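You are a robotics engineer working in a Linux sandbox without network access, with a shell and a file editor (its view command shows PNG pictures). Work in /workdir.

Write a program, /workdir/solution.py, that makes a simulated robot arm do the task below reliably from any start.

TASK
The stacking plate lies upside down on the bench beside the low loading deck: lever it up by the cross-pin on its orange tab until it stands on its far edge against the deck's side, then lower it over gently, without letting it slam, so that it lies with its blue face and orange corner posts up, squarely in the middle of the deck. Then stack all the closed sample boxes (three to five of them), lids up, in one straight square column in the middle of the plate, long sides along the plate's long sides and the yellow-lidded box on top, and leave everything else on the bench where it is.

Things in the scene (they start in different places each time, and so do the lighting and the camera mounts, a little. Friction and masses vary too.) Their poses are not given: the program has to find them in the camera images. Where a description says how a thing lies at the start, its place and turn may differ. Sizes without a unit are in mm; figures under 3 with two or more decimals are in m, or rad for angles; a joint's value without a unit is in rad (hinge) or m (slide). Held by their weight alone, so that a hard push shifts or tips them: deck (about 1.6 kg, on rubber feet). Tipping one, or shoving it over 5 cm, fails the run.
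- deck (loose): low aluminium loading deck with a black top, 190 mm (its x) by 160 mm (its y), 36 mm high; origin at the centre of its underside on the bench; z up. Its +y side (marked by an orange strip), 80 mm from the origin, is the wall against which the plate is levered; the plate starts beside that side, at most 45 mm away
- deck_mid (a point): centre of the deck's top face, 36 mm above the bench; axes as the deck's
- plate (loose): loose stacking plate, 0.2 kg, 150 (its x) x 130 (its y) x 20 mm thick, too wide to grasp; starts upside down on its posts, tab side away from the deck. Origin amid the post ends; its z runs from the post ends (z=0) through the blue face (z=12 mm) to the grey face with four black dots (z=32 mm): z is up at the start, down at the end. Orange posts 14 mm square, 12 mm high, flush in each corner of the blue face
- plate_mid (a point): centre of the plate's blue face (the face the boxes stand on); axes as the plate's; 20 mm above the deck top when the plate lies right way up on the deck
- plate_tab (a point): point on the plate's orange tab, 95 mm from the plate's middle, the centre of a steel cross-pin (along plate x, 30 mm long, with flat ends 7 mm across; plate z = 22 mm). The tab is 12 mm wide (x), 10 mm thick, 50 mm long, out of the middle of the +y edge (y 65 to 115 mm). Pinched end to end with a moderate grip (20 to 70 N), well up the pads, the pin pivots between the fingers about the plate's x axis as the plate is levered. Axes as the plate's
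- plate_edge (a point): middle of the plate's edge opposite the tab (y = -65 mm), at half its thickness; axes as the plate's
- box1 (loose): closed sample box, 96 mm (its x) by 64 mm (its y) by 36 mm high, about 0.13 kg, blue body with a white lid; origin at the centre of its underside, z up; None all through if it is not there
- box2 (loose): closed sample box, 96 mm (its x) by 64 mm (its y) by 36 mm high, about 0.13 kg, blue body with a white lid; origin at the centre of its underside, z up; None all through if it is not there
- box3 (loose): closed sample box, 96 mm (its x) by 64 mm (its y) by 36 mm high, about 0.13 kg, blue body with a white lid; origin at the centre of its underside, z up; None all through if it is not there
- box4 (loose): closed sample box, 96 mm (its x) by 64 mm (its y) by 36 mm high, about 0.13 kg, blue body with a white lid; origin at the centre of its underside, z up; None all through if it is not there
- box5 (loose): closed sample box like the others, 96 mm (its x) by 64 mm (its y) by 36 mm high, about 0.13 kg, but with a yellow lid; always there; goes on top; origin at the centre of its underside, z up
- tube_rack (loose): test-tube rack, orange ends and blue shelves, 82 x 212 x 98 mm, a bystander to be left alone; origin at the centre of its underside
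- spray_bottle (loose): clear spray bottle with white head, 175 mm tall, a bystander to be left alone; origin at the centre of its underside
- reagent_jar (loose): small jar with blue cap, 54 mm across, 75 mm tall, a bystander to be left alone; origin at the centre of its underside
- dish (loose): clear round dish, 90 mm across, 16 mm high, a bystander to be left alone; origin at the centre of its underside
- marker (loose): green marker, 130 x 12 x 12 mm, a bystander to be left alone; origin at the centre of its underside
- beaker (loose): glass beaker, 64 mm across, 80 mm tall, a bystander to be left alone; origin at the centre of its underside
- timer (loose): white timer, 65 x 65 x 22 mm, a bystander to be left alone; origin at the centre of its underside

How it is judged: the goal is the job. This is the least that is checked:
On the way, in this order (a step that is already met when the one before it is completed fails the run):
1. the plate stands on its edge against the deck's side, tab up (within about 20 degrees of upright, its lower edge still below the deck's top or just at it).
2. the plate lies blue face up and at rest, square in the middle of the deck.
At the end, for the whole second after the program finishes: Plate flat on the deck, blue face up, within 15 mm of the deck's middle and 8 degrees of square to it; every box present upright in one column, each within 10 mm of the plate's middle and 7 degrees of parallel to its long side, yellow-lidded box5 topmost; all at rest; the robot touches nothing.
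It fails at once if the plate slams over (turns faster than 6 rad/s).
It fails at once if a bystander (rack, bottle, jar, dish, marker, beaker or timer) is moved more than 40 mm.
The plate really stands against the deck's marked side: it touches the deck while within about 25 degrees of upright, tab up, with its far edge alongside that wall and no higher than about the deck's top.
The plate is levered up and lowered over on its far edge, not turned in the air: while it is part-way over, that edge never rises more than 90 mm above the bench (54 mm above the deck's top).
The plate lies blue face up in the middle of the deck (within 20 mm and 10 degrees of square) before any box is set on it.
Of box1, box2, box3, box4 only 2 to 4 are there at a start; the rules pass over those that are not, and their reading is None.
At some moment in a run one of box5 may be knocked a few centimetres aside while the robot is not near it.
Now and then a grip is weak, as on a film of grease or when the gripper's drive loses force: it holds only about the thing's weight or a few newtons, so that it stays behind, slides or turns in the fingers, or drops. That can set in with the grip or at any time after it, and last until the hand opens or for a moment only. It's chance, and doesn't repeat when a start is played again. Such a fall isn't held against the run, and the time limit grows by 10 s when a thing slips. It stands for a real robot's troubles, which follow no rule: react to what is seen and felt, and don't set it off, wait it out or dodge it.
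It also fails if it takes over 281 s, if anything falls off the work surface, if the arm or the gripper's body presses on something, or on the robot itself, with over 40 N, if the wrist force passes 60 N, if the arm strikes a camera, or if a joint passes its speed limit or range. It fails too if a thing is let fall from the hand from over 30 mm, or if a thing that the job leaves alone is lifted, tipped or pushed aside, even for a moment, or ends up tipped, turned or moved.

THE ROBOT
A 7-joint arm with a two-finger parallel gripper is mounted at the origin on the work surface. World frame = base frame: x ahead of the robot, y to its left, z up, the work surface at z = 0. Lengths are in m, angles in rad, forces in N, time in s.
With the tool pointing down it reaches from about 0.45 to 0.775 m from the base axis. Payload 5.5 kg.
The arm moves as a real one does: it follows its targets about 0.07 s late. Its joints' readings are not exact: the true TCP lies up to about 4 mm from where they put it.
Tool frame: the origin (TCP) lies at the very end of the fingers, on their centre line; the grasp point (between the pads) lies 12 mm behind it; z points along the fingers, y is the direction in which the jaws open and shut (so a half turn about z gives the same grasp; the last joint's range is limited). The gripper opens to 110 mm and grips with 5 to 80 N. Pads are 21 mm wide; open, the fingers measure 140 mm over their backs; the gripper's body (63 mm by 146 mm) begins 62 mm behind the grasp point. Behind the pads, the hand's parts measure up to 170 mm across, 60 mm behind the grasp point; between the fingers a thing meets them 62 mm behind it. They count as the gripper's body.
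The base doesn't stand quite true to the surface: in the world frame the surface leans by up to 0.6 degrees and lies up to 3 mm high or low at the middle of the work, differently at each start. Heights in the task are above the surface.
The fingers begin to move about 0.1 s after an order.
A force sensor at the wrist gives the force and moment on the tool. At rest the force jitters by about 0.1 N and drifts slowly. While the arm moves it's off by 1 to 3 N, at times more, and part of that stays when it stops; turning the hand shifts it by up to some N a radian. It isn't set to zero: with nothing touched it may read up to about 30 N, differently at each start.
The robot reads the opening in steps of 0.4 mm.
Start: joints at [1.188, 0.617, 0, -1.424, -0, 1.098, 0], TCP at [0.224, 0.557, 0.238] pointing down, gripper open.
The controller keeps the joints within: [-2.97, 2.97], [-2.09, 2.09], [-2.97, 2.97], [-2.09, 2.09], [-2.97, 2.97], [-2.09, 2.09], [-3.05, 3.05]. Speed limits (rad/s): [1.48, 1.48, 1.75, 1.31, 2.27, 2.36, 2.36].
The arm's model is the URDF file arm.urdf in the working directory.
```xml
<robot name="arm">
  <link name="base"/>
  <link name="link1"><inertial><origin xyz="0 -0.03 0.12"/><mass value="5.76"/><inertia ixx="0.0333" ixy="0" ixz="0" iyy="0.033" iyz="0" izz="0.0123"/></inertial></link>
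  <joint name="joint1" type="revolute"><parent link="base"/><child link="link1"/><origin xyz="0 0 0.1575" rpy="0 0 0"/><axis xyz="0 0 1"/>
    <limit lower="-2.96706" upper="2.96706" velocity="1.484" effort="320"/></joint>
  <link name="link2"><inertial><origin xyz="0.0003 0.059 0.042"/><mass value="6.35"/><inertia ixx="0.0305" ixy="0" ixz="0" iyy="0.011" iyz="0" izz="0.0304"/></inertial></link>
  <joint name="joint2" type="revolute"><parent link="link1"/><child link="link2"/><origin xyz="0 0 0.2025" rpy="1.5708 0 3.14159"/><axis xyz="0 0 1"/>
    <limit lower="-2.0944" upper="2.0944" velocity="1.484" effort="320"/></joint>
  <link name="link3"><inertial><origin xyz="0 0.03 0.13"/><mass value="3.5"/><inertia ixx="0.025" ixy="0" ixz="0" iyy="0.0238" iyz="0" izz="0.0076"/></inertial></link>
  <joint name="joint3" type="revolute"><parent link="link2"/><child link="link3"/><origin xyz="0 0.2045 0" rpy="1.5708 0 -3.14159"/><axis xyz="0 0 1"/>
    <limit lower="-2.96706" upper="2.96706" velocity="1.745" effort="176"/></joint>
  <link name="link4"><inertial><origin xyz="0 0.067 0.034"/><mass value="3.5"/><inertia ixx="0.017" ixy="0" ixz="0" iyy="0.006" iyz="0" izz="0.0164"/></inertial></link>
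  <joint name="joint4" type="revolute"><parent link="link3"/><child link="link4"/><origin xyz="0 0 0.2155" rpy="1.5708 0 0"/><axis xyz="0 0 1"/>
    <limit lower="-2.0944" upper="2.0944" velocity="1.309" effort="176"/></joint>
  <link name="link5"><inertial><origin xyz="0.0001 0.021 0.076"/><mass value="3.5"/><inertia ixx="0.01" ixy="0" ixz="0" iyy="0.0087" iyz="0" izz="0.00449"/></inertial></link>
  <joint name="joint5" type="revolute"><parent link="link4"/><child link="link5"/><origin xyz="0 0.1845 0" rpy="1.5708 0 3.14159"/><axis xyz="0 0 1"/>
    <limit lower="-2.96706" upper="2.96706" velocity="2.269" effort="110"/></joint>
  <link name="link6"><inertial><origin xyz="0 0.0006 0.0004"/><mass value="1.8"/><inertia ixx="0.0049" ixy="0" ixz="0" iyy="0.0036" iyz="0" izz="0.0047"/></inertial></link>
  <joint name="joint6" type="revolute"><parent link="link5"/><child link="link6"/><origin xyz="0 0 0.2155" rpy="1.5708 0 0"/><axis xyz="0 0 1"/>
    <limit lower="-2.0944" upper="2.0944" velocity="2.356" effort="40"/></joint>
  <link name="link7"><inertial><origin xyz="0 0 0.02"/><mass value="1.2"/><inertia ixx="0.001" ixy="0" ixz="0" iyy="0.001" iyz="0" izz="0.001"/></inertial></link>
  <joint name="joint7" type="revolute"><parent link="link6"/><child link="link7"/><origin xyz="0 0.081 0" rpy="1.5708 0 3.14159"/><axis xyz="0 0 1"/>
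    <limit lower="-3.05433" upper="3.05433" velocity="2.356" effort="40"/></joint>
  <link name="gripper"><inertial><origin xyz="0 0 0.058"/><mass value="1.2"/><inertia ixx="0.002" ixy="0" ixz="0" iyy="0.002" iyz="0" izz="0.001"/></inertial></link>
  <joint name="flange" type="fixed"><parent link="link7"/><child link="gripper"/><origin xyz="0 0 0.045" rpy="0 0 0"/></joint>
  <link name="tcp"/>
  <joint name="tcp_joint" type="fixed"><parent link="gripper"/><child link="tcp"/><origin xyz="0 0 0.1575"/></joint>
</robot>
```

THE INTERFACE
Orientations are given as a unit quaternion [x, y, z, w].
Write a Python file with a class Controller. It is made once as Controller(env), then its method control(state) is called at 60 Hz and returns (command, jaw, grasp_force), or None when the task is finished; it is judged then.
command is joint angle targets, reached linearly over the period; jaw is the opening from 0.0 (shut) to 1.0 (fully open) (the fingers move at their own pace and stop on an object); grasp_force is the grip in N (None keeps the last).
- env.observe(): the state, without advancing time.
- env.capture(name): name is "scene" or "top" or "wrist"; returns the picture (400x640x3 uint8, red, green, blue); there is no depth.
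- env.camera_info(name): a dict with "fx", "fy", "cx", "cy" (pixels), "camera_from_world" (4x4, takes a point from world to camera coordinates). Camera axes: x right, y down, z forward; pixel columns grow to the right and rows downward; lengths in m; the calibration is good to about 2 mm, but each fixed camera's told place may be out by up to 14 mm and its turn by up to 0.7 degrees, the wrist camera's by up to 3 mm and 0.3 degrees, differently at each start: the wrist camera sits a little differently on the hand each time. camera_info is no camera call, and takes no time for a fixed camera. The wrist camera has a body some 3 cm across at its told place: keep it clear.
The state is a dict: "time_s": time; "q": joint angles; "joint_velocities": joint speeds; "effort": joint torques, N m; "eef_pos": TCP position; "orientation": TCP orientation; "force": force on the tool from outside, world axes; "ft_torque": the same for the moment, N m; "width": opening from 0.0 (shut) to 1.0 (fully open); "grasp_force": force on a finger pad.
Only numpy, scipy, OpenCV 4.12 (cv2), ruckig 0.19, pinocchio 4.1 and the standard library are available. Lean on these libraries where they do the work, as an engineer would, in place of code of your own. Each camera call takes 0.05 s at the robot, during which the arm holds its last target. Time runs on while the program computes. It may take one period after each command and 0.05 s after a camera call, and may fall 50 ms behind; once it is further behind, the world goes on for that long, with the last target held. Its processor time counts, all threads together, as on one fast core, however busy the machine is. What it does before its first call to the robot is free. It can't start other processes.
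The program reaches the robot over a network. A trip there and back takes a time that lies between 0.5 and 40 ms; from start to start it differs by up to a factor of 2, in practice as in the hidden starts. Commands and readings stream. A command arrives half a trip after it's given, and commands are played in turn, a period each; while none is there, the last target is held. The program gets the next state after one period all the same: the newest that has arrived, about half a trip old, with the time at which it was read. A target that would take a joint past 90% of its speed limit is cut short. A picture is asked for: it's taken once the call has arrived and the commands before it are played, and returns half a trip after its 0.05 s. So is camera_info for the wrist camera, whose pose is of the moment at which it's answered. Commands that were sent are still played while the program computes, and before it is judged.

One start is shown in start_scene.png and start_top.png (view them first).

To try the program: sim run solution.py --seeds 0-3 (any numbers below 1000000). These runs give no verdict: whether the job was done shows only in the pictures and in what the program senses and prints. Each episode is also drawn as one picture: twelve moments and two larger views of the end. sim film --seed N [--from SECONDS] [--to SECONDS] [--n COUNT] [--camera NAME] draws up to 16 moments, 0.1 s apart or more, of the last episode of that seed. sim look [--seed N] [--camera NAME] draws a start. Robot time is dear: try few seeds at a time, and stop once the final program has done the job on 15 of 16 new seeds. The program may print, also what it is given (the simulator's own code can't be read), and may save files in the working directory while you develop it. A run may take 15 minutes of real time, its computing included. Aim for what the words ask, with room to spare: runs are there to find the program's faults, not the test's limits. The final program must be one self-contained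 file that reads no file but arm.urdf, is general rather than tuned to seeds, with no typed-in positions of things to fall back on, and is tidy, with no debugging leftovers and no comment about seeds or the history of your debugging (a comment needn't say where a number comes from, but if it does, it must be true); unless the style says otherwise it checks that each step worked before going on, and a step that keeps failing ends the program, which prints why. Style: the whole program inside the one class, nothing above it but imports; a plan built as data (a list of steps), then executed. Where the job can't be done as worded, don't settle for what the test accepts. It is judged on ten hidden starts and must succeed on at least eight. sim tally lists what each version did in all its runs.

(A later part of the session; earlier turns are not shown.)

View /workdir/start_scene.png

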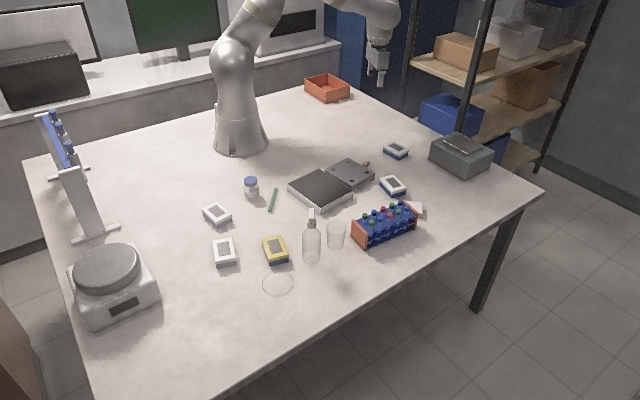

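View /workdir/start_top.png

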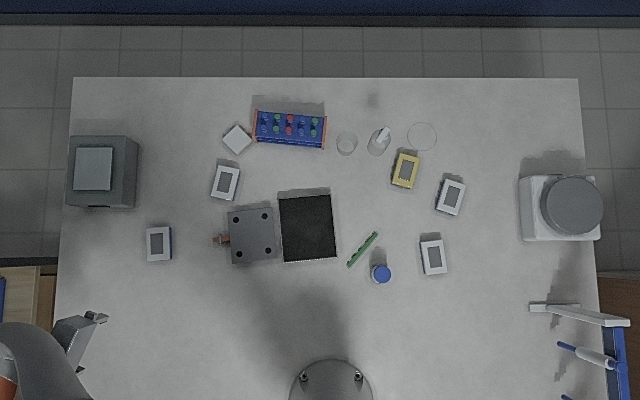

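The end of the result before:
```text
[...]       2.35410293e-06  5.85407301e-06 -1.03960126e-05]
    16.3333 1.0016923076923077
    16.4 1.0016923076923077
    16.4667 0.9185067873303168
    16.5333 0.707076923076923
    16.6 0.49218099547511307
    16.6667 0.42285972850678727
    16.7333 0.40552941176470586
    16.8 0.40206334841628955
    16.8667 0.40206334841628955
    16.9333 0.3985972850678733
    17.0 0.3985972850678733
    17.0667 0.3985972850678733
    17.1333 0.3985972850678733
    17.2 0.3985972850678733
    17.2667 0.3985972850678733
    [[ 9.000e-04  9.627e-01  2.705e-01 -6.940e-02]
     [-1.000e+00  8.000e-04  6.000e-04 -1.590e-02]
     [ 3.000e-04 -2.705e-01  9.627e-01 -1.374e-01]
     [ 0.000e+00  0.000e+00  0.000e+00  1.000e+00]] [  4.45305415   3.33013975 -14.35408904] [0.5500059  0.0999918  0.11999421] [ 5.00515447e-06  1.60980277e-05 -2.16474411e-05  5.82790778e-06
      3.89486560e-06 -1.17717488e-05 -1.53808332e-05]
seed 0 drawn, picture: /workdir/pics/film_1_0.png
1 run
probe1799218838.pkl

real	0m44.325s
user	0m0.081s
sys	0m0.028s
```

```bash
cd /workdir; python -c "
import cv2,numpy as np,pickle,glob
L=pickle.load(open(glob.glob('data/probe*')[0],'rb'))
im=[l[1][:,:,::-1] for l in L[3:]]
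cv2.imwrite('m.png',np.vstack([np.hstack(im[i:i+2]) for i in range(0,8,2)]))
cv2.imwrite('m2.png',np.vstack([cv2.resize(im[8],None,fx=2,fy=2,interpolation=cv2.INTER_CUBIC),cv2.resize(L[0][1][120:320,140:480,::-1],(1280,753),interpolation=cv2.INTER_CUBIC)]))"
```

View /workdir/m.png

View /workdir/m2.png

View /workdir/pics/film_1_0.png

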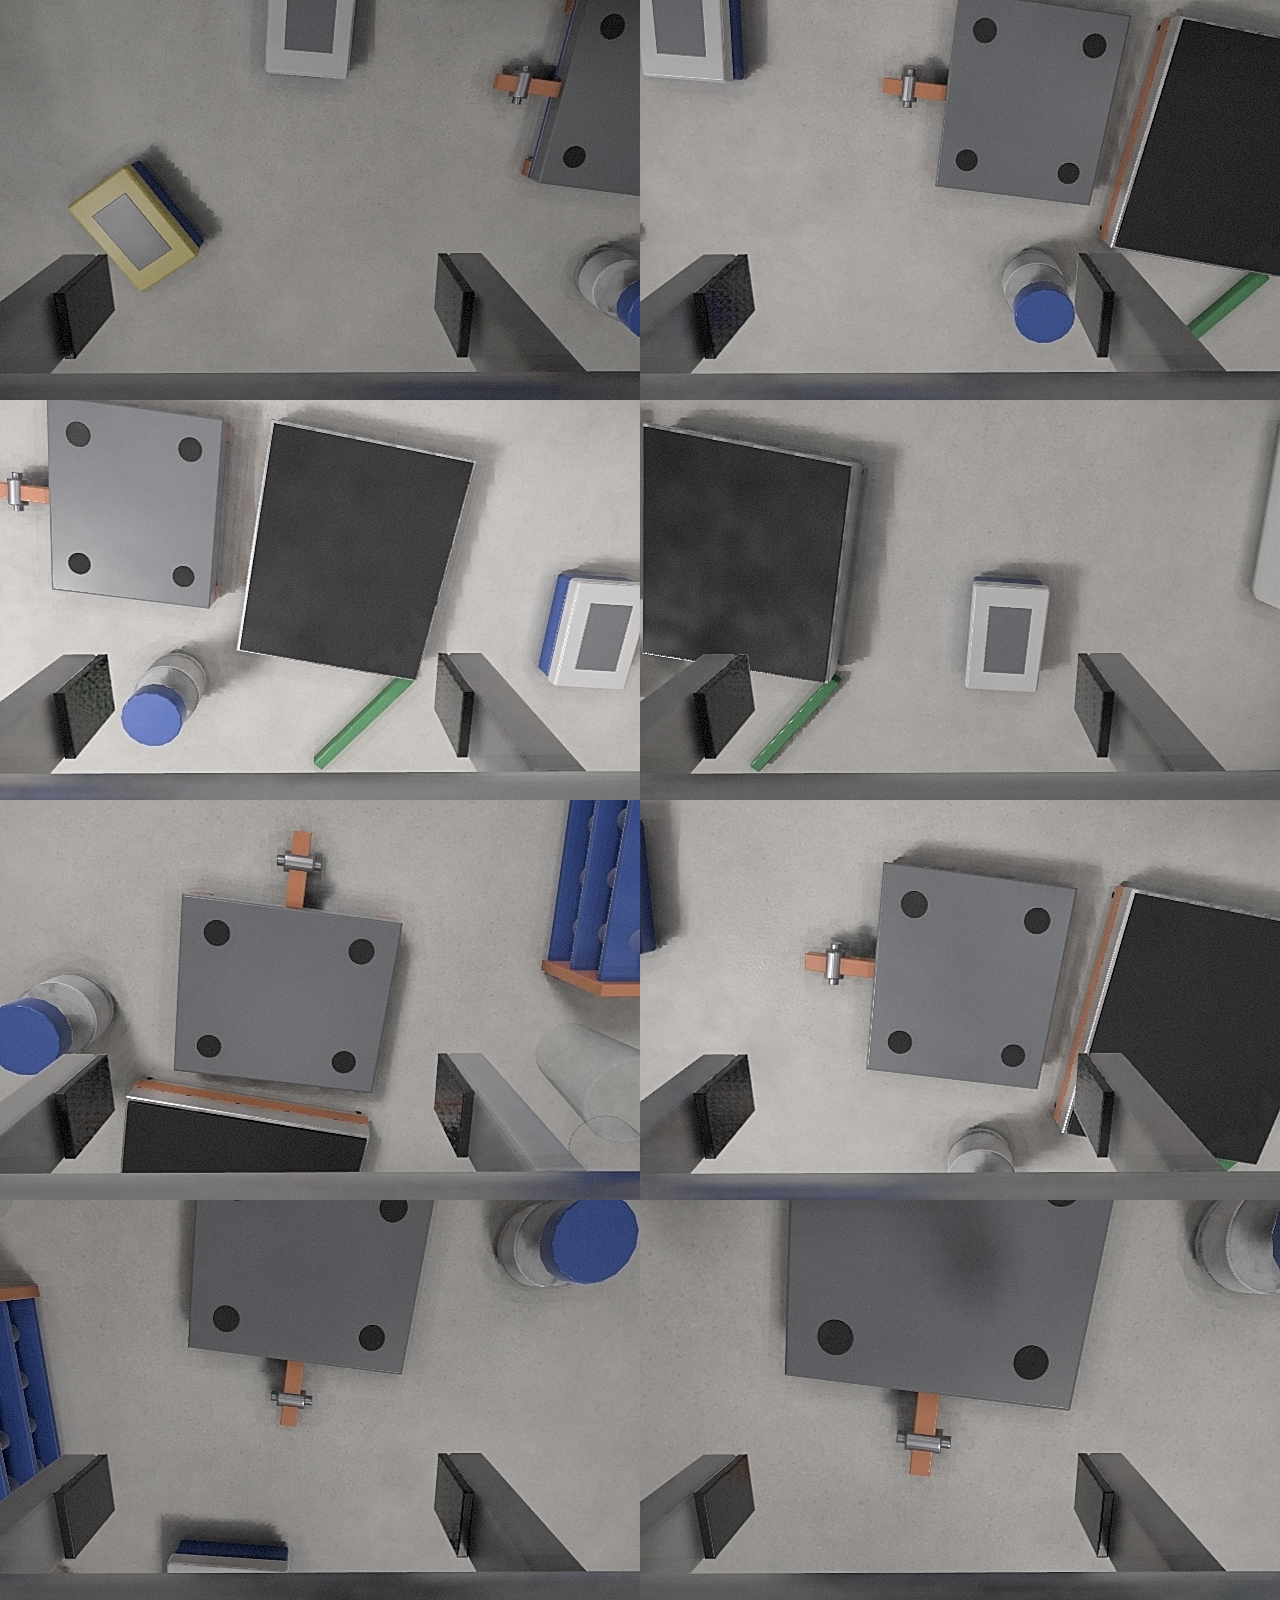

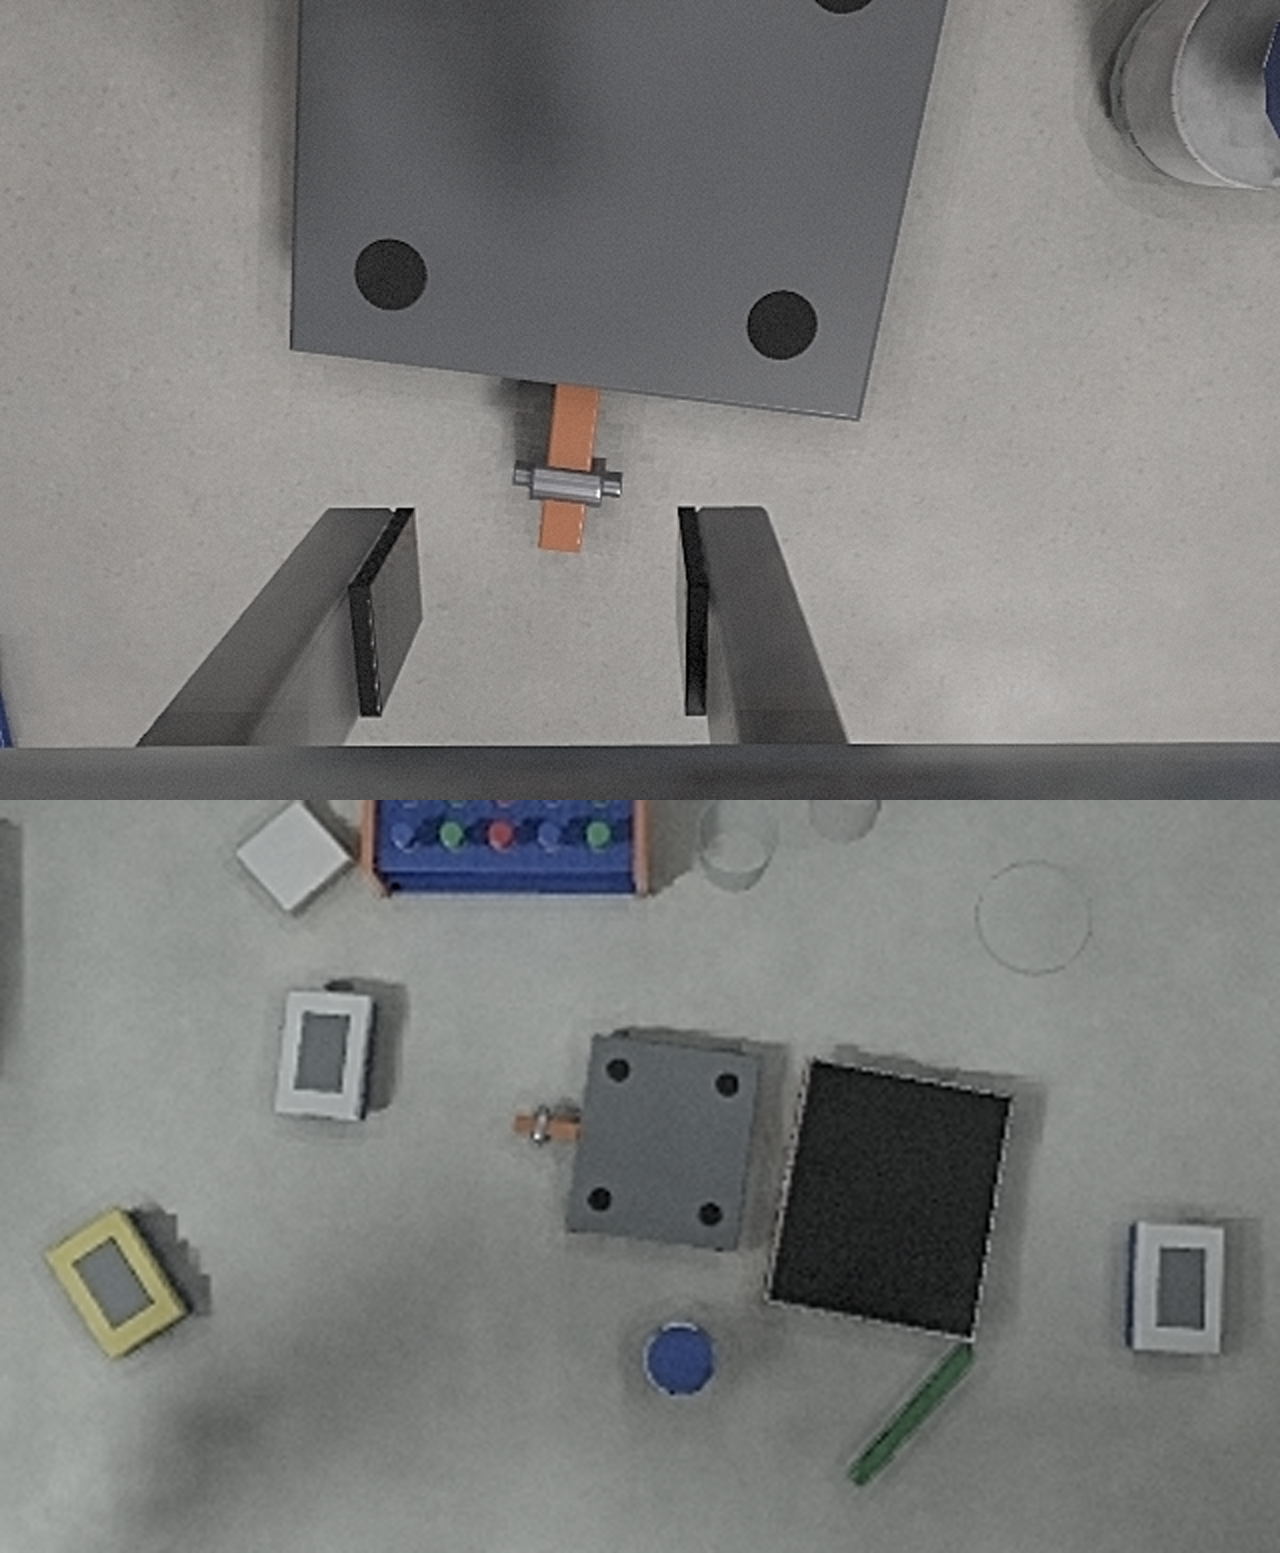

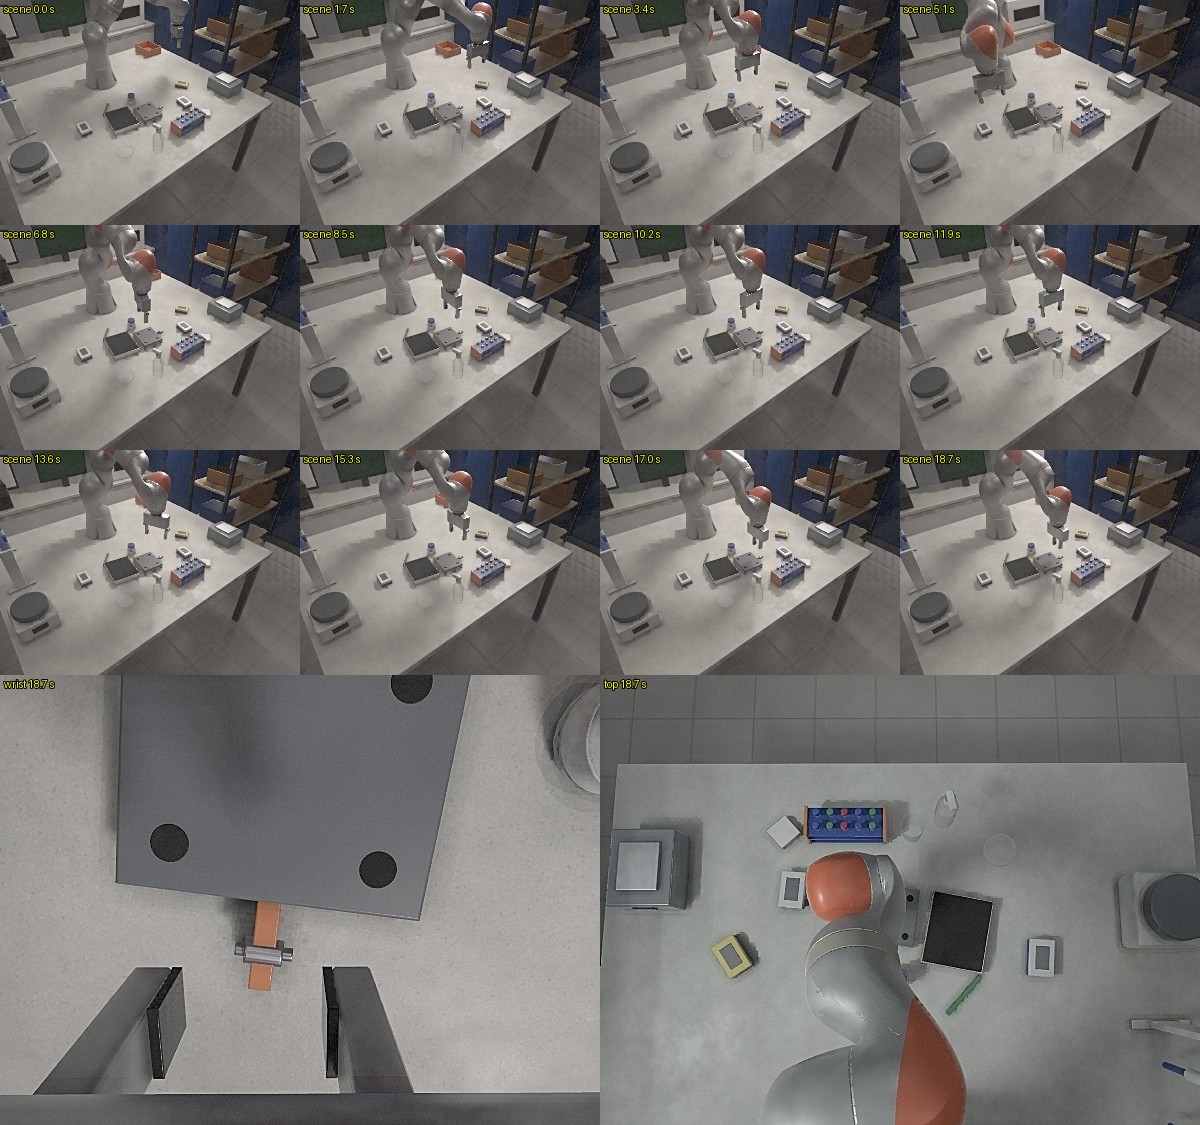

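```bash
cd /workdir; cat > dev/rect.py <<'EOF'
import cv2,numpy as np,pickle,glob
L=pickle.load(open(glob.glob('data/probe*')[0],'rb'))
def rect(l,z,c,half,res):
    ci=l[2];K=np.array([[ci['fx'],0,ci['cx']],[0,ci['fy'],ci['cy']],[0,0,1]]);P=K@ci['camera_from_world'][:3]
    A=np.array([[res,0,c[0]-half],[0,res,c[1]-half],[0,0,z],[0,0,1]]);n=int(2*half/res)
    return cv2.warpPerspective(l[1],P@A,(n,n),flags=cv2.INTER_CUBIC|cv2.WARP_INVERSE_MAP)
for i in (4,5,7,8):
    r=rect(L[i],.032,(.55,.05),.15,.0005); g=r.mean(2); m=(g<np.median(g[250:350,250:350])*.6).astype('uint8')
    cs=[c for c in cv2.findContours(m,cv2.RETR_LIST,1)[0] if 500<cv2.contourArea(c)<1200]
    E=[cv2.fitEllipse(c) for c in cs]; p=np.array([e[0] for e in E])*.5
    print(i,p.mean(0),np.round([e[1] for e in E],1)/2,np.sort(np.linalg.norm(p[:,None]-p,axis=2).ravel())[4::2].round(1))
r1=rect(L[8],.032,(.55,.05),.15,.0005); r2=rect(L[5],.036,(.51,-.12),.15,.0005); r3=rect(L[6],.036,(.46,-.32),.075,.00025);r4=rect(L[3],.036,(.47,.42),.075,.00025)
for r,t,s in((r2,90,.5),(r3,140,.25)):
    for c in cv2.findContours((r.mean(2)<t).astype('uint8'),cv2.RETR_LIST,1)[0]:
        if cv2.contourArea(c)>10000: print(np.array(cv2.minAreaRect(c)[1])*s)
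cv2.imwrite('m.png',np.vstack([np.hstack([r1,r2]),np.hstack([r3,r4])])[:,:,::-1])
EOF
python dev/rect.py
```

View /workdir/m.png

```text
4 [144.18799286 143.06663361] [[10.8  29.9 ]
 [17.25 17.4 ]
 [17.4  17.55]
 [17.3  17.4 ]
 [17.35 17.6 ]] [  0.   51.   70.3  84.4  84.6 100.6 100.8 123.7 131.4 131.5 133. ]
5 [110.96249657 139.39019012] [[17.15 17.65]
 [12.5  22.55]
 [17.4  17.9 ]
 [17.15 17.5 ]
 [17.45 17.55]] [  0.   84.7  85.   87.9 100.7 100.8 111.1 131.5 132.  187.9 199.9]
7 [145.01790924 141.75330658] [[11.7  29.5 ]
 [17.55 17.65]
 [17.5  17.55]
 [17.4  17.7 ]
 [17.5  17.6 ]] [  0.   52.7  71.9  84.5  84.9 100.9 100.9 126.5 131.6 131.9 136. ]
8 [123.84321022 126.55709902] [[14.45 25.8 ]
 [17.2  17.7 ]
 [17.3  17.55]
 [17.25 17.65]
 [17.4  17.6 ]
 [11.7  26.9 ]] [  0.   49.8  74.4  78.1  84.6  84.7 100.9 101.1 124.8 131.7 131.9 136.4
 151.9 163.9 209.4 213.2]
[155.23985291 185.18052673]
[299.5  43. ]
[ 20. 100.]
[36.11981583 60.4824028 ]
[ 77.98281097 109.98633575]
```

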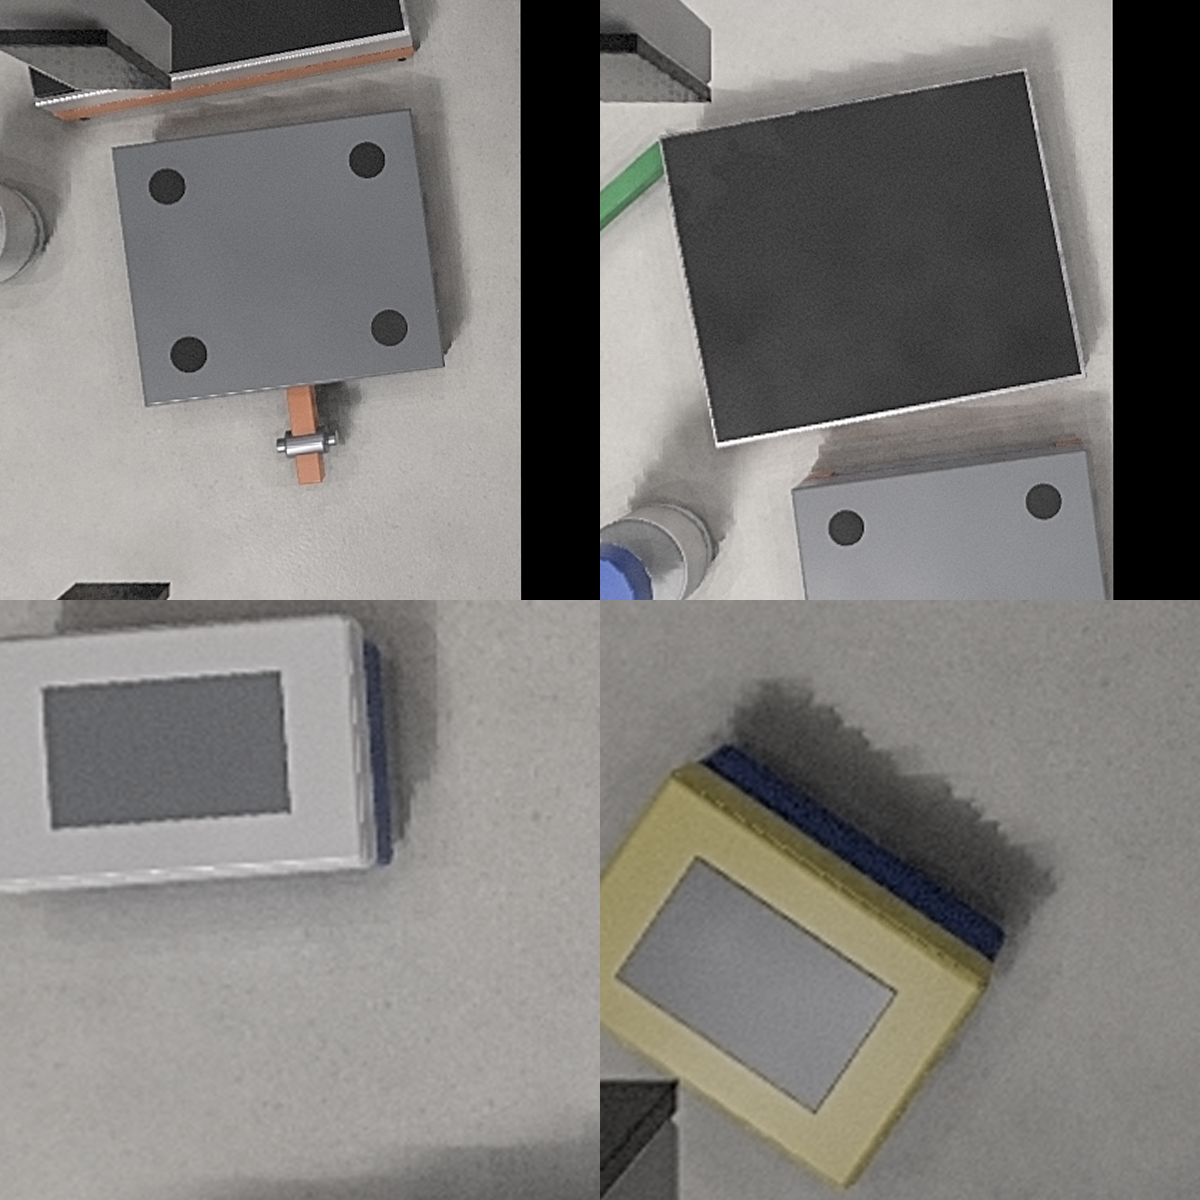

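```bash
cd /workdir; cat > solution.py <<'EOF'
from collections import deque
from types import SimpleNamespace

import cv2
import numpy as np
import pinocchio as pin
import ruckig
from scipy.interpolate import PchipInterpolator
from scipy.optimize import least_squares
from scipy.spatial.transform import Rotation


class Controller:
    class StepFailed(Exception):
        pass

    DT = 1 / 60
    JAW_SPAN = 0.110
    WRIST_RANGE = 2.95
    TRAVEL_Z = 0.21
    DECK_HEIGHT, DECK_WALL = 0.036, 0.080
    PLATE_HALF = np.array([0.075, 0.065])
    PLATE_BLUE_Z, PLATE_GREY_Z = 0.012, 0.032
    PIN = np.array([0.0, 0.095, 0.022])
    PIN_LENGTH = 0.030
    PIN_DEPTH = 0.014
    PIN_GRIP = 30.0
    BOX = np.array([0.096, 0.064, 0.036])

    def __init__(self, env):
        cv2.setNumThreads(1)
        self.env = env
        self.model = pin.buildModelFromUrdf("arm.urdf")
        self.data = self.model.createData()
        self.tcp = self.model.getFrameId("tcp")
        self.shapes = self._build_shapes()
        self.state = env.observe()
        self.q = np.array(self.state["q"], float)
        self.park = self._fk(self.q)
        self.opening, self.grip = self.JAW_SPAN, self.PIN_GRIP
        self.forces = deque([self.state["force"]], maxlen=12)
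        self.cameras = {name: env.camera_info(name) for name in ("top", "wrist")}
        self.mount = np.linalg.inv(self.cameras["wrist"]["camera_from_world"] @ self.park)
        self.top_pose = np.linalg.inv(self.cameras["top"]["camera_from_world"])
        self.lean = np.eye(3)
        self.task = self._execute()

    def control(self, state):
        self.state = state
        self.forces.append(state["force"])
        try:
            next(self.task)
        except StopIteration:
            return None
        return self.q.copy(), self.opening / self.JAW_SPAN, self.grip

    def _execute(self):
        try:
            yield from self._survey()
            yield from self._calibrate()
            yield from self._grip_pin()
            yield from self._lever_up()
            yield from self._lower_over()
            for dy in (0, np.pi/2, -np.pi/2):
                yield from self._travel(self._hand(self.deck[:3,3] + [0,0,self.TRAVEL_Z], self._yaw(self.deck)+dy))
                yield from self._look()
            for b in self.boxes:
                yield from self._travel(self._hand(b.pose[:3,3] + [0,0,self.TRAVEL_Z], self._yaw(b.pose)))
                yield from self._look()
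            yield from self._travel(self.park)
            yield from self._look("top")
        except self.StepFailed as e:
            print(e)

    # ------------------------------------------------------------------ steps

    def _survey(self):
        view = yield from self._look("top")
        middle = np.array([0.55, 0.0, 0.0])
        self.deck = self._find(view, "deck", middle, 0.3, np.radians(np.arange(-88, 90, 4)))[0].pose
        self.plate = self._find(view, "plate_grey", self.deck[:3, 3] * [1, 1, 0], 0.32, np.radians(np.arange(0, 360, 4)))[0].pose
        self.boxes = self._find(view, "box", middle, 0.6, np.radians(np.arange(-90, 90, 6)), count=8)
        print(self.deck[:3,3], self._yaw(self.deck), self.plate[:3,3], self._yaw(self.plate))
        for b in self.boxes: print(b.pose[:3,3], self._yaw(b.pose), b.score)
        self.boxes = [b for b in self.boxes if b.score > .7]

    def _calibrate(self):
        """Turn the wrist over the plate to find the camera's mount and the bench's lean."""
        spot, yaw = self.plate[:3, 3] + [0, 0, self.TRAVEL_Z], self._yaw(self.plate)
        views = []
        for turn in (np.pi / 2, 0, -np.pi / 2):
            yield from self._travel(self._hand(spot, yaw + turn))
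            views.append((yield from self._look()))
        edges = []
        for view in views:
            found = self._find(view, "plate_grey", self.plate[:3, 3], 0.04, yaw + np.radians(np.arange(-9, 10, 3)))[0]
            print('cal', found.pose[:3,3], self._yaw(found.pose), found.score)
            edges.append(self._edges(view, self.shapes["plate_grey"], found.pose, 2))

        def unpack(x):
            return self._nudge(found.pose, x[:6]), self._pose([*x[6:8], 0], Rotation.from_rotvec([*x[8:], 0]).as_matrix())

        def misfit(x):
            plate, shift = unpack(x)
            return np.concatenate([self._misfit(view.matrix, view.hand @ shift @ self.mount, plate, seen)
                                   for view, seen in zip(views, edges)] + [x[6:] / 0.003])

        fit = least_squares(misfit, np.zeros(10), loss="soft_l1", f_scale=0.3, x_scale=0.01)
        print(fit.x, np.std(fit.fun))
        self.plate, shift = unpack(fit.x)
        self.mount = shift @ self.mount
        self.lean = self.plate[:3, :3] @ Rotation.from_euler("z", -self._yaw(self.plate)).as_matrix()
        yield from self._travel(self._hand(self.deck[:3, 3] + [0, 0.03, self.TRAVEL_Z], self._yaw(self.deck) - np.pi / 2))
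        view = yield from self._look()
        found = self._find(view, "deck", self.deck[:3, 3], 0.04, self._yaw(self.deck) + np.radians(np.arange(-6, 7, 2)))[0]
        self.deck = found.pose
        print('deck', self.deck[:3,3], self._yaw(self.deck), found.score, 'plate', self.plate[:3,3], (np.linalg.inv(self.deck)@self.plate)[:3,3], self.lean[:,2])

    def _grip_pin(self):
        point, yaw = self._at(self.plate, self.PIN), self._yaw(self.plate) - np.pi / 2
        self.opening = self.PIN_LENGTH + 0.02
        yield from self._travel(self._hand(point + [0, 0, 0.10], yaw))
        view = yield from self._look()
        f = self._refine(view, "plate_grey", self.plate)
        print('close', f.pose[:3,3], f.score, self._at(f.pose, self.PIN), point)
        yield from self._move(self._hand(point - [0, 0, self.PIN_DEPTH], yaw), 0.12)
        hit = yield from self._touch([0, 0, -0.015])
        print('touch', hit, self.state['eef_pos'], point[2] - self.PIN[2])
        dz = self.state['eef_pos'][2] - (point[2] - self.PIN[2])
        self.plate[2, 3] += dz
        self.deck[2, 3] += dz
        point[2] += dz
        yield from self._move(self._hand(point - [0, 0, self.PIN_DEPTH], yaw), 0.05)
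        yield from self._close(self.PIN_LENGTH, self.PIN_GRIP)
        print('grip', self.state['width'] * .11, self.state['grasp_force'])
        yield from self._look()

    def _pin_hand(self, x, edge_y, edge_z, tilt, yaw=0.0, edge_depth=0.0):
        """Hand pose that holds the pin when the plate is tilted about a line of its far edge (deck frame)."""
        arm = Rotation.from_euler("xz", [tilt, yaw]).apply(self.PIN + [0, self.PLATE_HALF[1], -edge_depth])
        point = self._at(self.deck, np.array([x, edge_y, edge_z]) + arm - [0, 0, self.PIN_DEPTH])
        return self._hand(point, self._yaw(self.deck) + yaw - np.pi / 2)

    def _lever_up(self):
        local = np.linalg.inv(self.deck) @ self.plate
        start = np.array([*self._at(local, [0, -self.PLATE_HALF[1], 0]), 0, self._yaw(local)])
        foot = self.DECK_WALL + self.PLATE_GREY_Z + 0.002
        raised = start + [0, 0, 0, np.radians(20), 0]
        square = np.array([0, foot, start[2], np.radians(30), 0])
        upright = np.array([0, foot, start[2] + 0.002, np.pi / 2, 0])
        for a, b in ((start, raised), (raised, square), (square, upright)):
            yield from self._follow([self._pin_hand(*p) for p in np.linspace(a, b, 20)], 0.06)
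            yield from self._look()
        hit = yield from self._touch([0, 0, -0.008])
        print('stand', hit, self._at(np.linalg.inv(self.deck), self.state['eef_pos']))
        yield from self._look()
        self.floor = start[2]

    def _lower_over(self):
        grey, top, wall = self.PLATE_GREY_Z, self.DECK_HEIGHT + self.floor, self.DECK_WALL
        path = []
        for tilt, hang in np.linspace([np.pi / 2, self.DECK_HEIGHT - 0.001], [np.radians(135), 0], 20):
            path.append(self._pin_hand(0, wall - hang * np.cos(tilt), top - hang * np.sin(tilt), tilt, 0, grey))
        for tilt, y in np.linspace([np.radians(135), wall], [np.radians(150), self.PLATE_HALF[1]], 8)[1:]:
            path.append(self._pin_hand(0, y, top, tilt, 0, grey))
        for tilt in np.radians(np.linspace(150, 178.5, 12)[1:]):
            path.append(self._pin_hand(0, self.PLATE_HALF[1], top, tilt, 0, grey))
        yield from self._follow(path, 0.06)
        hit = yield from self._touch([0, 0, -0.008])
        print('lay', hit, self._at(np.linalg.inv(self.deck), self.state['eef_pos']))
        self.opening = self.PIN_LENGTH + 0.02
        yield from self._wait(0.5)

    # ----------------------------------------------------------------- frames

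    @staticmethod
    def _pose(position, rotation):
        pose = np.eye(4)
        pose[:3, :3], pose[:3, 3] = rotation, position
        return pose

    @staticmethod
    def _at(pose, points):
        return np.asarray(points) @ pose[:3, :3].T + pose[:3, 3]

    @staticmethod
    def _yaw(pose):
        return np.arctan2(pose[1, 0], pose[0, 0])

    def _nudge(self, pose, step):
        return pose @ self._pose(step[:3], pin.exp3(np.asarray(step[3:], float)))

    def _level(self, position, yaw):
        """Pose lying level with the bench."""
        return self._pose(position, self.lean @ pin.rpy.rpyToMatrix(0.0, 0.0, yaw))

    def _hand(self, position, yaw):
        """Hand pointing down, its camera on the side that yaw points to."""
        return self._level(position, yaw) @ np.diag([-1.0, 1.0, -1.0, 1.0])

    # ----------------------------------------------------------------- motion

    def _fk(self, q):
        pin.framesForwardKinematics(self.model, self.data, np.asarray(q, float))
        return self.data.oMf[self.tcp].homogeneous.copy()

    def _ik(self, pose, q):
        """Joints for a pose, elbow upright unless the last joint would run out of range."""
        q = q.copy()
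        for locked in (2, 6):
            q[locked] = 0.0 if locked == 2 else np.sign(q[6]) * self.WRIST_RANGE
            for _ in range(40):
                now = self._fk(q)
                error = np.r_[pose[:3, 3] - now[:3, 3], pin.log3(pose[:3, :3] @ now[:3, :3].T)]
                if np.abs(error).max() < 1e-6:
                    break
                jacobian = pin.computeFrameJacobian(self.model, self.data, q, self.tcp, pin.LOCAL_WORLD_ALIGNED)
                jacobian[:, locked] = 0
                step = jacobian.T @ np.linalg.solve(jacobian @ jacobian.T + 1e-5 * np.eye(6), error)
                q += step / max(1.0, np.abs(step).max() / 0.3)
            if abs(q[6]) <= self.WRIST_RANGE:
                break
        if np.abs(error).max() > 1e-3 or np.any(np.abs(q) > self.model.upperPositionLimit - 0.015):
            raise self.StepFailed(f"{np.round(pose[:3, 3], 3)} is out of reach")
        return q

    def _wait(self, seconds):
        for _ in range(round(seconds / self.DT)):
            yield

    def _settle(self):
        for _ in range(40):
            yield
            if np.abs(self.state["q"] - self.q).max() < 2e-4:
                return

    def _force(self, samples=2):
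        return np.mean(list(self.forces)[-samples:], axis=0)

    def _follow(self, poses, speed, stop=None, limit=25.0):
        """Move through poses. Returns True if stop(change of force) ended the move early."""
        knots, times, last = [self.q], [0.0], self._fk(self.q)
        for pose in poses:
            q = self._ik(pose, knots[-1])
            span = max(np.linalg.norm(pose[:3, 3] - last[:3, 3]) / speed,
                       np.max(np.abs(q - knots[-1]) / (0.65 * self.model.velocityLimit)))
            if span > 1e-3:
                knots.append(q)
                times.append(times[-1] + span)
                last = pose
        if len(knots) == 1:
            return False
        path = PchipInterpolator(times, knots)
        request, timing = ruckig.InputParameter(1), ruckig.Trajectory(1)
        request.current_position, request.target_position = [0.0], [times[-1]]
        request.max_velocity, request.max_acceleration, request.max_jerk = [1.0], [3.5], [25.0]
        ruckig.Ruckig(1).calculate(request, timing)
        rest = self._force(6)
        for t in np.arange(self.DT, timing.duration + self.DT, self.DT):
            self.q = path(timing.at_time(min(t, timing.duration))[0][0])
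            yield
            change = self._force() - rest
            bumped = np.linalg.norm(change) > limit
            if bumped or (stop and stop(change)):
                for self.q in np.linspace(self.q, self.state["q"], 4)[1:]:
                    yield
                if bumped:
                    raise self.StepFailed("the hand met an unexpected force")
                return True
        return False

    def _move(self, goal, speed, **guards):
        """Straight move."""
        start = pin.SE3(self._fk(self.q))
        turn = pin.log3(start.rotation.T @ goal[:3, :3])
        poses = [self._pose(start.translation + s * (goal[:3, 3] - start.translation), start.rotation @ pin.exp3(s * turn))
                 for s in np.linspace(0, 1, 13)[1:]]
        return (yield from self._follow(poses, speed, **guards))

    def _touch(self, travel, force=3.5):
        """Creep along travel until something pushes back."""
        yield from self._settle()
        yield from self._wait(0.1)
        goal = self._fk(self.q)
        goal[:3, 3] += travel
        way = np.array(travel) / np.linalg.norm(travel)
        touched = yield from self._move(goal, 0.007, stop=lambda change: -change @ way > force)
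        yield from self._settle()
        return touched

    def _travel(self, goal, speed=0.4):
        """Rise, swing round the base above everything, and come down to the goal."""
        start = self._fk(self.q)

        def polar(pose):
            x, y, z = pose[:3, 3]
            bearing = np.arctan2(y, x)
            wrist = np.angle(np.exp(1j * (np.arctan2(pose[0, 1], -pose[1, 1]) + np.pi - bearing)))
            return np.array([np.hypot(x, y), bearing, z, wrist])

        a, b = polar(start), polar(goal)
        corners = [a, np.r_[a[:2], max(a[2], self.TRAVEL_Z), a[3]], np.r_[b[:2], max(b[2], self.TRAVEL_Z), b[3]], b]
        for first, second in zip(corners, corners[1:]):
            poses = [self._hand([r * np.cos(bearing), r * np.sin(bearing), z], bearing + wrist)
                     for r, bearing, z, wrist in np.linspace(first, second, 21)[1:]]
            if np.abs(second - first).max() > 1e-3:
                yield from self._follow(poses, speed)

    def _close(self, size, force):
        yield from self._settle()
        self.opening, self.grip = 0.0, force
        yield from self._wait(0.8)
        if abs(self.state["width"] * self.JAW_SPAN - size) > 0.004:
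            raise self.StepFailed("the fingers did not close on the thing")

    # ----------------------------------------------------------------- vision

    def _build_shapes(self):
        """Each shape is a list of outlines: points, outward normals, and the colour mix that is higher inside."""
        dark, blue = np.array([-1, -1, -1]) / 3, np.array([-1.0, 0, 1])

        def side(a, b, z, count):
            a, b = np.array([*a, z]), np.array([*b, z])
            normal = np.cross(b - a, [0, 0, 1]) / np.linalg.norm(b - a)
            return np.c_[np.linspace(a, b, count), np.tile(normal, (count, 1))]

        def rectangle(x, y, z, trim, count):
            u, v = x - trim, y - trim
            return np.vstack([side((-u, -y), (u, -y), z, count), side((x, -v), (x, v), z, count),
                              side((u, y), (-u, y), z, count), side((-x, v), (-x, -v), z, count)])

        def tab(z):
            return np.vstack([side((x, a), (x, b), z, 5) for x, a, b in (
                (0.006, 0.069, 0.086), (0.006, 0.104, 0.113), (-0.006, 0.086, 0.069), (-0.006, 0.113, 0.104))])

        angle = np.linspace(0, 2 * np.pi, 20, endpoint=False)
        ring = np.c_[np.cos(angle), np.sin(angle), 0 * angle]
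        dots = np.vstack([np.c_[0.009 * ring + [x, y, self.PLATE_GREY_Z], ring] for x in (-0.05, 0.05) for y in (-0.042, 0.042)])
        label = rectangle(0.030, 0.018, self.BOX[2], 0.003, 14)
        return {"deck": [(rectangle(0.092, 0.077, self.DECK_HEIGHT, 0.006, 30), dark)],
                "plate_grey": [(dots, dark), (tab(0.027)[::2], -blue)],
                "box": [(label, np.array([-0.6, -0.6, 0.4]))]}

    def _look(self, name="wrist"):
        yield from self._settle()
        image = self.env.capture(name).astype(np.float32)
        info, hand = self.cameras[name], self._fk(self.env.observe()["q"])
        view = SimpleNamespace(
            image=image * (128 / np.percentile(image[::4, ::4], 75)), hand=hand, clear=np.ones(image.shape[:2], np.uint8),
            matrix=np.array([[info["fx"], 0, info["cx"]], [0, info["fy"], info["cy"]], [0, 0, 1]]),
            pose=hand @ self.mount if name == "wrist" else self.top_pose)
        if name == "wrist":
            gap = self.state["width"] * self.JAW_SPAN / 2
            blocks = [((-0.013, 0.013), (s * (gap - 0.002), s * (gap + 0.018)), (-0.075, 0.002)) for s in (-1, 1)]
            for block in blocks + [((-0.034, 0.03), (-0.09, 0.09), (-0.08, -0.074))]:
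                corners = np.stack(np.meshgrid(*block), -1).reshape(-1, 3)
                pixels = self._project(view.matrix, self.mount, corners)
                cv2.fillConvexPoly(view.clear, cv2.convexHull(pixels.astype(np.int32)), 0)
        return view

    @staticmethod
    def _project(matrix, camera, points):
        rays = (points - camera[:3, 3]) @ camera[:3, :3] @ matrix.T
        return rays[..., :2] / rays[..., 2:]

    @staticmethod
    def _sample(image, pixels):
        return cv2.remap(image, np.atleast_3d(pixels).astype(np.float32), None, cv2.INTER_LINEAR)

    def _edges(self, view, shape, pose, reach):
        """Look for the shape's edges within reach pixels of where the pose puts them."""
        offsets = np.arange(-reach - 2, reach + 2.01, 0.5)
        rows = []
        for outline, colour in shape:
            points, normals = self._at(pose, outline[:, :3]), outline[:, 3:] @ pose[:3, :3].T
            pixels = self._project(view.matrix, view.pose, points)
            along = self._project(view.matrix, view.pose, points + 1e-4 * np.cross(normals, pose[:3, 2])) - pixels
            across = along[:, ::-1] * [1, -1] / np.linalg.norm(along, axis=1, keepdims=True)
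            outward = self._project(view.matrix, view.pose, points + 1e-4 * normals) - pixels
            across *= np.sign(np.sum(across * outward, axis=1, keepdims=True))
            lines = pixels[:, None] + offsets[:, None] * across[:, None]
            sideways = across[:, None, ::-1] * [1, -1]
            profile = sum(self._sample(view.image, lines + s * sideways) @ colour for s in (-1, 0, 1)) / 3
            profile = cv2.GaussianBlur(profile, (5, 1), 1.0)
            drop = profile[:, :-4] - profile[:, 4:]
            best = 1 + np.argmax(drop[:, 1:-1], axis=1)
            before, peak, after = (drop[np.arange(len(best)), best + k] for k in (-1, 0, 1))
            shift = offsets[best + 2] + np.clip(0.25 * (after - before) / np.maximum(2 * peak - before - after, 1e-6), -0.5, 0.5)
            visible = self._sample(view.clear, lines).all(axis=1)
            rows.append(np.c_[outline[:, :3], pixels + shift[:, None] * across, across, peak][visible])
        rows = np.vstack(rows)
        return SimpleNamespace(visible=len(rows), **dict(zip(
            ("points", "pixels", "across"), np.split(rows[rows[:, 7] > 6, :7], [3, 5], axis=1))))

    def _misfit(self, matrix, camera, pose, edges):
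        return np.sum((self._project(matrix, camera, self._at(pose, edges.points)) - edges.pixels) * edges.across, axis=1)

    def _refine(self, view, name, pose, free=(0, 1, 2, 5), reaches=(6, 3, 2)):
        """Fit the free coordinates of a pose to the edges seen; the score is the share of edges that agree."""
        shape, axes = self.shapes[name], np.eye(6)[list(free)]
        for reach in reaches:
            edges = self._edges(view, shape, pose, reach)
            if len(edges.points) < 15:
                return SimpleNamespace(pose=pose, score=0.0)
            fit = least_squares(
                lambda x: np.r_[self._misfit(view.matrix, view.pose, self._nudge(pose, x @ axes), edges), 10 * x],
                np.zeros(len(free)), loss="cauchy", f_scale=reach / 4, x_scale=0.01, max_nfev=12)
            pose = self._nudge(pose, fit.x @ axes)
        total = sum(len(outline) for outline, _ in shape)
        return SimpleNamespace(pose=pose, score=np.sum(np.abs(fit.fun[:-len(free)]) < 0.8) / max(edges.visible, 0.6 * total))

    def _find(self, view, name, near, radius, yaws, count=1):
        """Match a level shape over the area round a point, and refine the best matches."""
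        shape = self.shapes[name]
        height = near[2] + shape[0][0][0, 2]
        distance = view.pose[2, 3] - height
        cell = max(0.0015, 0.9 * distance / view.matrix[0, 0])
        rim = int(max(np.linalg.norm(outline[:, :2], axis=1).max() for outline, _ in shape) / cell) + 2
        half = int(radius / cell)
        ticks = np.arange(-half - rim, half + rim + 1) * cell
        grid = np.stack([*np.meshgrid(near[0] + ticks, near[1] + ticks), np.full((len(ticks),) * 2, height)], -1)
        pixels = self._project(view.matrix, view.pose, grid)
        flat = cv2.GaussianBlur(self._sample(view.image, pixels), (0, 0), 0.9)
        clear = cv2.erode(self._sample(view.clear, pixels), np.ones((5, 5), np.uint8))
        slopes = []
        for _, colour in shape:
            slope = np.stack(np.gradient(flat @ colour.astype(np.float32))[::-1])
            slopes.append(slope * clear / (np.hypot(*slope) + 4))
        size = 2 * half + 1
        best, best_yaw = np.full((size, size), -np.inf, np.float32), np.zeros((size, size))
        for yaw in yaws:
            turn = pin.rpy.rpyToMatrix(0.0, 0.0, yaw)[:2, :2]
            score = np.zeros_like(best)
            for (outline, _), slope in zip(shape, slopes):
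                cells = np.rint(outline[:, :2] @ turn.T / cell).astype(int) + rim
                for (i, j), (nx, ny) in zip(cells, (outline[:, 3:5] @ turn.T).tolist()):
                    score -= nx * slope[0, j:j + size, i:i + size] + ny * slope[1, j:j + size, i:i + size]
            best_yaw[score > best] = yaw
            np.maximum(best, score, out=best)
        found = []
        for _ in range(count):
            i, j = cv2.minMaxLoc(best)[3]
            cv2.circle(best, (i, j), int(0.025 / cell), -1e9, -1)
            pose = self._level(near + np.array([i - half, j - half, 0]) * cell, best_yaw[j, i])
            far = distance > 0.6
            found.append(self._refine(view, name, pose, *(((0, 1, 5), (2, 2)) if far else ())))
        return sorted(found, key=lambda match: -match.score)
EOF
cat > dev/logged.py <<'EOF'
import sys, pickle, time, os, traceback, numpy as np, builtins
sys.path.insert(0,'/workdir')
import solution
np.set_printoptions(precision=4,suppress=True,linewidth=160)
class Controller(solution.Controller):
    def __init__(s,env):
        s.views=[]; s.trace=[]; super().__init__(env); s.tag='%04d'%(int(s.top_pose[0,3]*1e7)%10000); print('tag',s.tag)
    def _look(s,*a,**k):
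        v=yield from super()._look(*a,**k)
        d=dict(vars(v)); d['image']=v.image.astype(np.float16); d['t']=s.state['time_s']; d['lean']=s.lean; s.views.append(d); return v
    def control(s,st):
        try: r=super().control(st)
        except Exception: traceback.print_exc(file=sys.stdout); r=None
        s.trace.append(np.r_[st['time_s'],st['eef_pos'],st['force'],st['width']*110,st['grasp_force'],st['ft_torque'],st['q']])
        if r is None: pickle.dump(dict(views=s.views,trace=np.array(s.trace),deck=getattr(s,'deck',None),plate=getattr(s,'plate',None)),open('data/run_%s.pkl'%s.tag,'wb'))
        return r
EOF
time sim run dev/logged.py --seeds 0; python -c "import matplotlib"
```

```text
seed 0: ran (44.65 s, 0.76 s of it while the program computed)
  peaks (forces smoothed over 0.04 s; joint_speed as a share of its limit): {'wrist_N': 16.34, 'joint_speed': 0.65}
  printed:
    tag 9871
    [ 0.5058 -0.1377  0.    ] -0.2012126845579487 [0.551  0.0336 0.    ] -0.14735979423752102
    [0.6229 0.2949 0.    ] -0.0987553325787952 1.0
    [0.4495 0.4493 0.    ] 0.5830897744325598 1.0
    [ 0.4354 -0.3536  0.    ] -0.07811339881867592 1.0
    [0.84   0.1205 0.    ] -1.5765381366442517 0.6785714285714286
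    [0.8259 0.2279 0.    ] -1.5871261112395956 0.5714285714285714
    [0.4492 0.397  0.    ] 0.285482319288778 0.5535714285714286
    [0.3923 0.0204 0.    ] 0.18564210194629585 0.48214285714285715
    [0.48   0.4088 0.    ] 0.552682373544565 0.3392857142857143
    cal [0.5405 0.0273 0.0027] -0.1311683083775922 1.0
    cal [0.5394 0.0286 0.0028] -0.13210256517511076 0.9555555555555556
    cal [0.5407 0.0298 0.0025] -0.1323581163721602 1.0
    [-0.0001 -0.0012  0.      0.001   0.0046  0.0003 -0.0012  0.0002  0.001  -0.0001] 0.1884628080341872
    deck [ 0.4969 -0.1418  0.0014] -0.1865909644134619 1.0 plate [0.5404 0.0286 0.0025] [0.0112 0.1755 0.0011] [ 0.0045 -0.0016  1.    ]
    close [0.5413 0.0288 0.0031] 0.9259259259259259 [0.5538 0.1229 0.0252] [0.553  0.1227 0.0246]
    touch True [0.553  0.1227 0.0021] 0.002646593032875944
    grip 0.02897628959276018 30.000005587935448
    stand False [-0.      0.092   0.1411]
    lay True [ 0.0001 -0.0947  0.0355]
seed 0 drawn, picture: /workdir/pics/film_2_0.png
1 run

real	1m24.659s
user	0m0.084s
sys	0m0.024s
Traceback (most recent call last):
  File "<string>", line 1, in <module>
    import matplotlib
ModuleNotFoundError: No module named 'matplotlib'
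```

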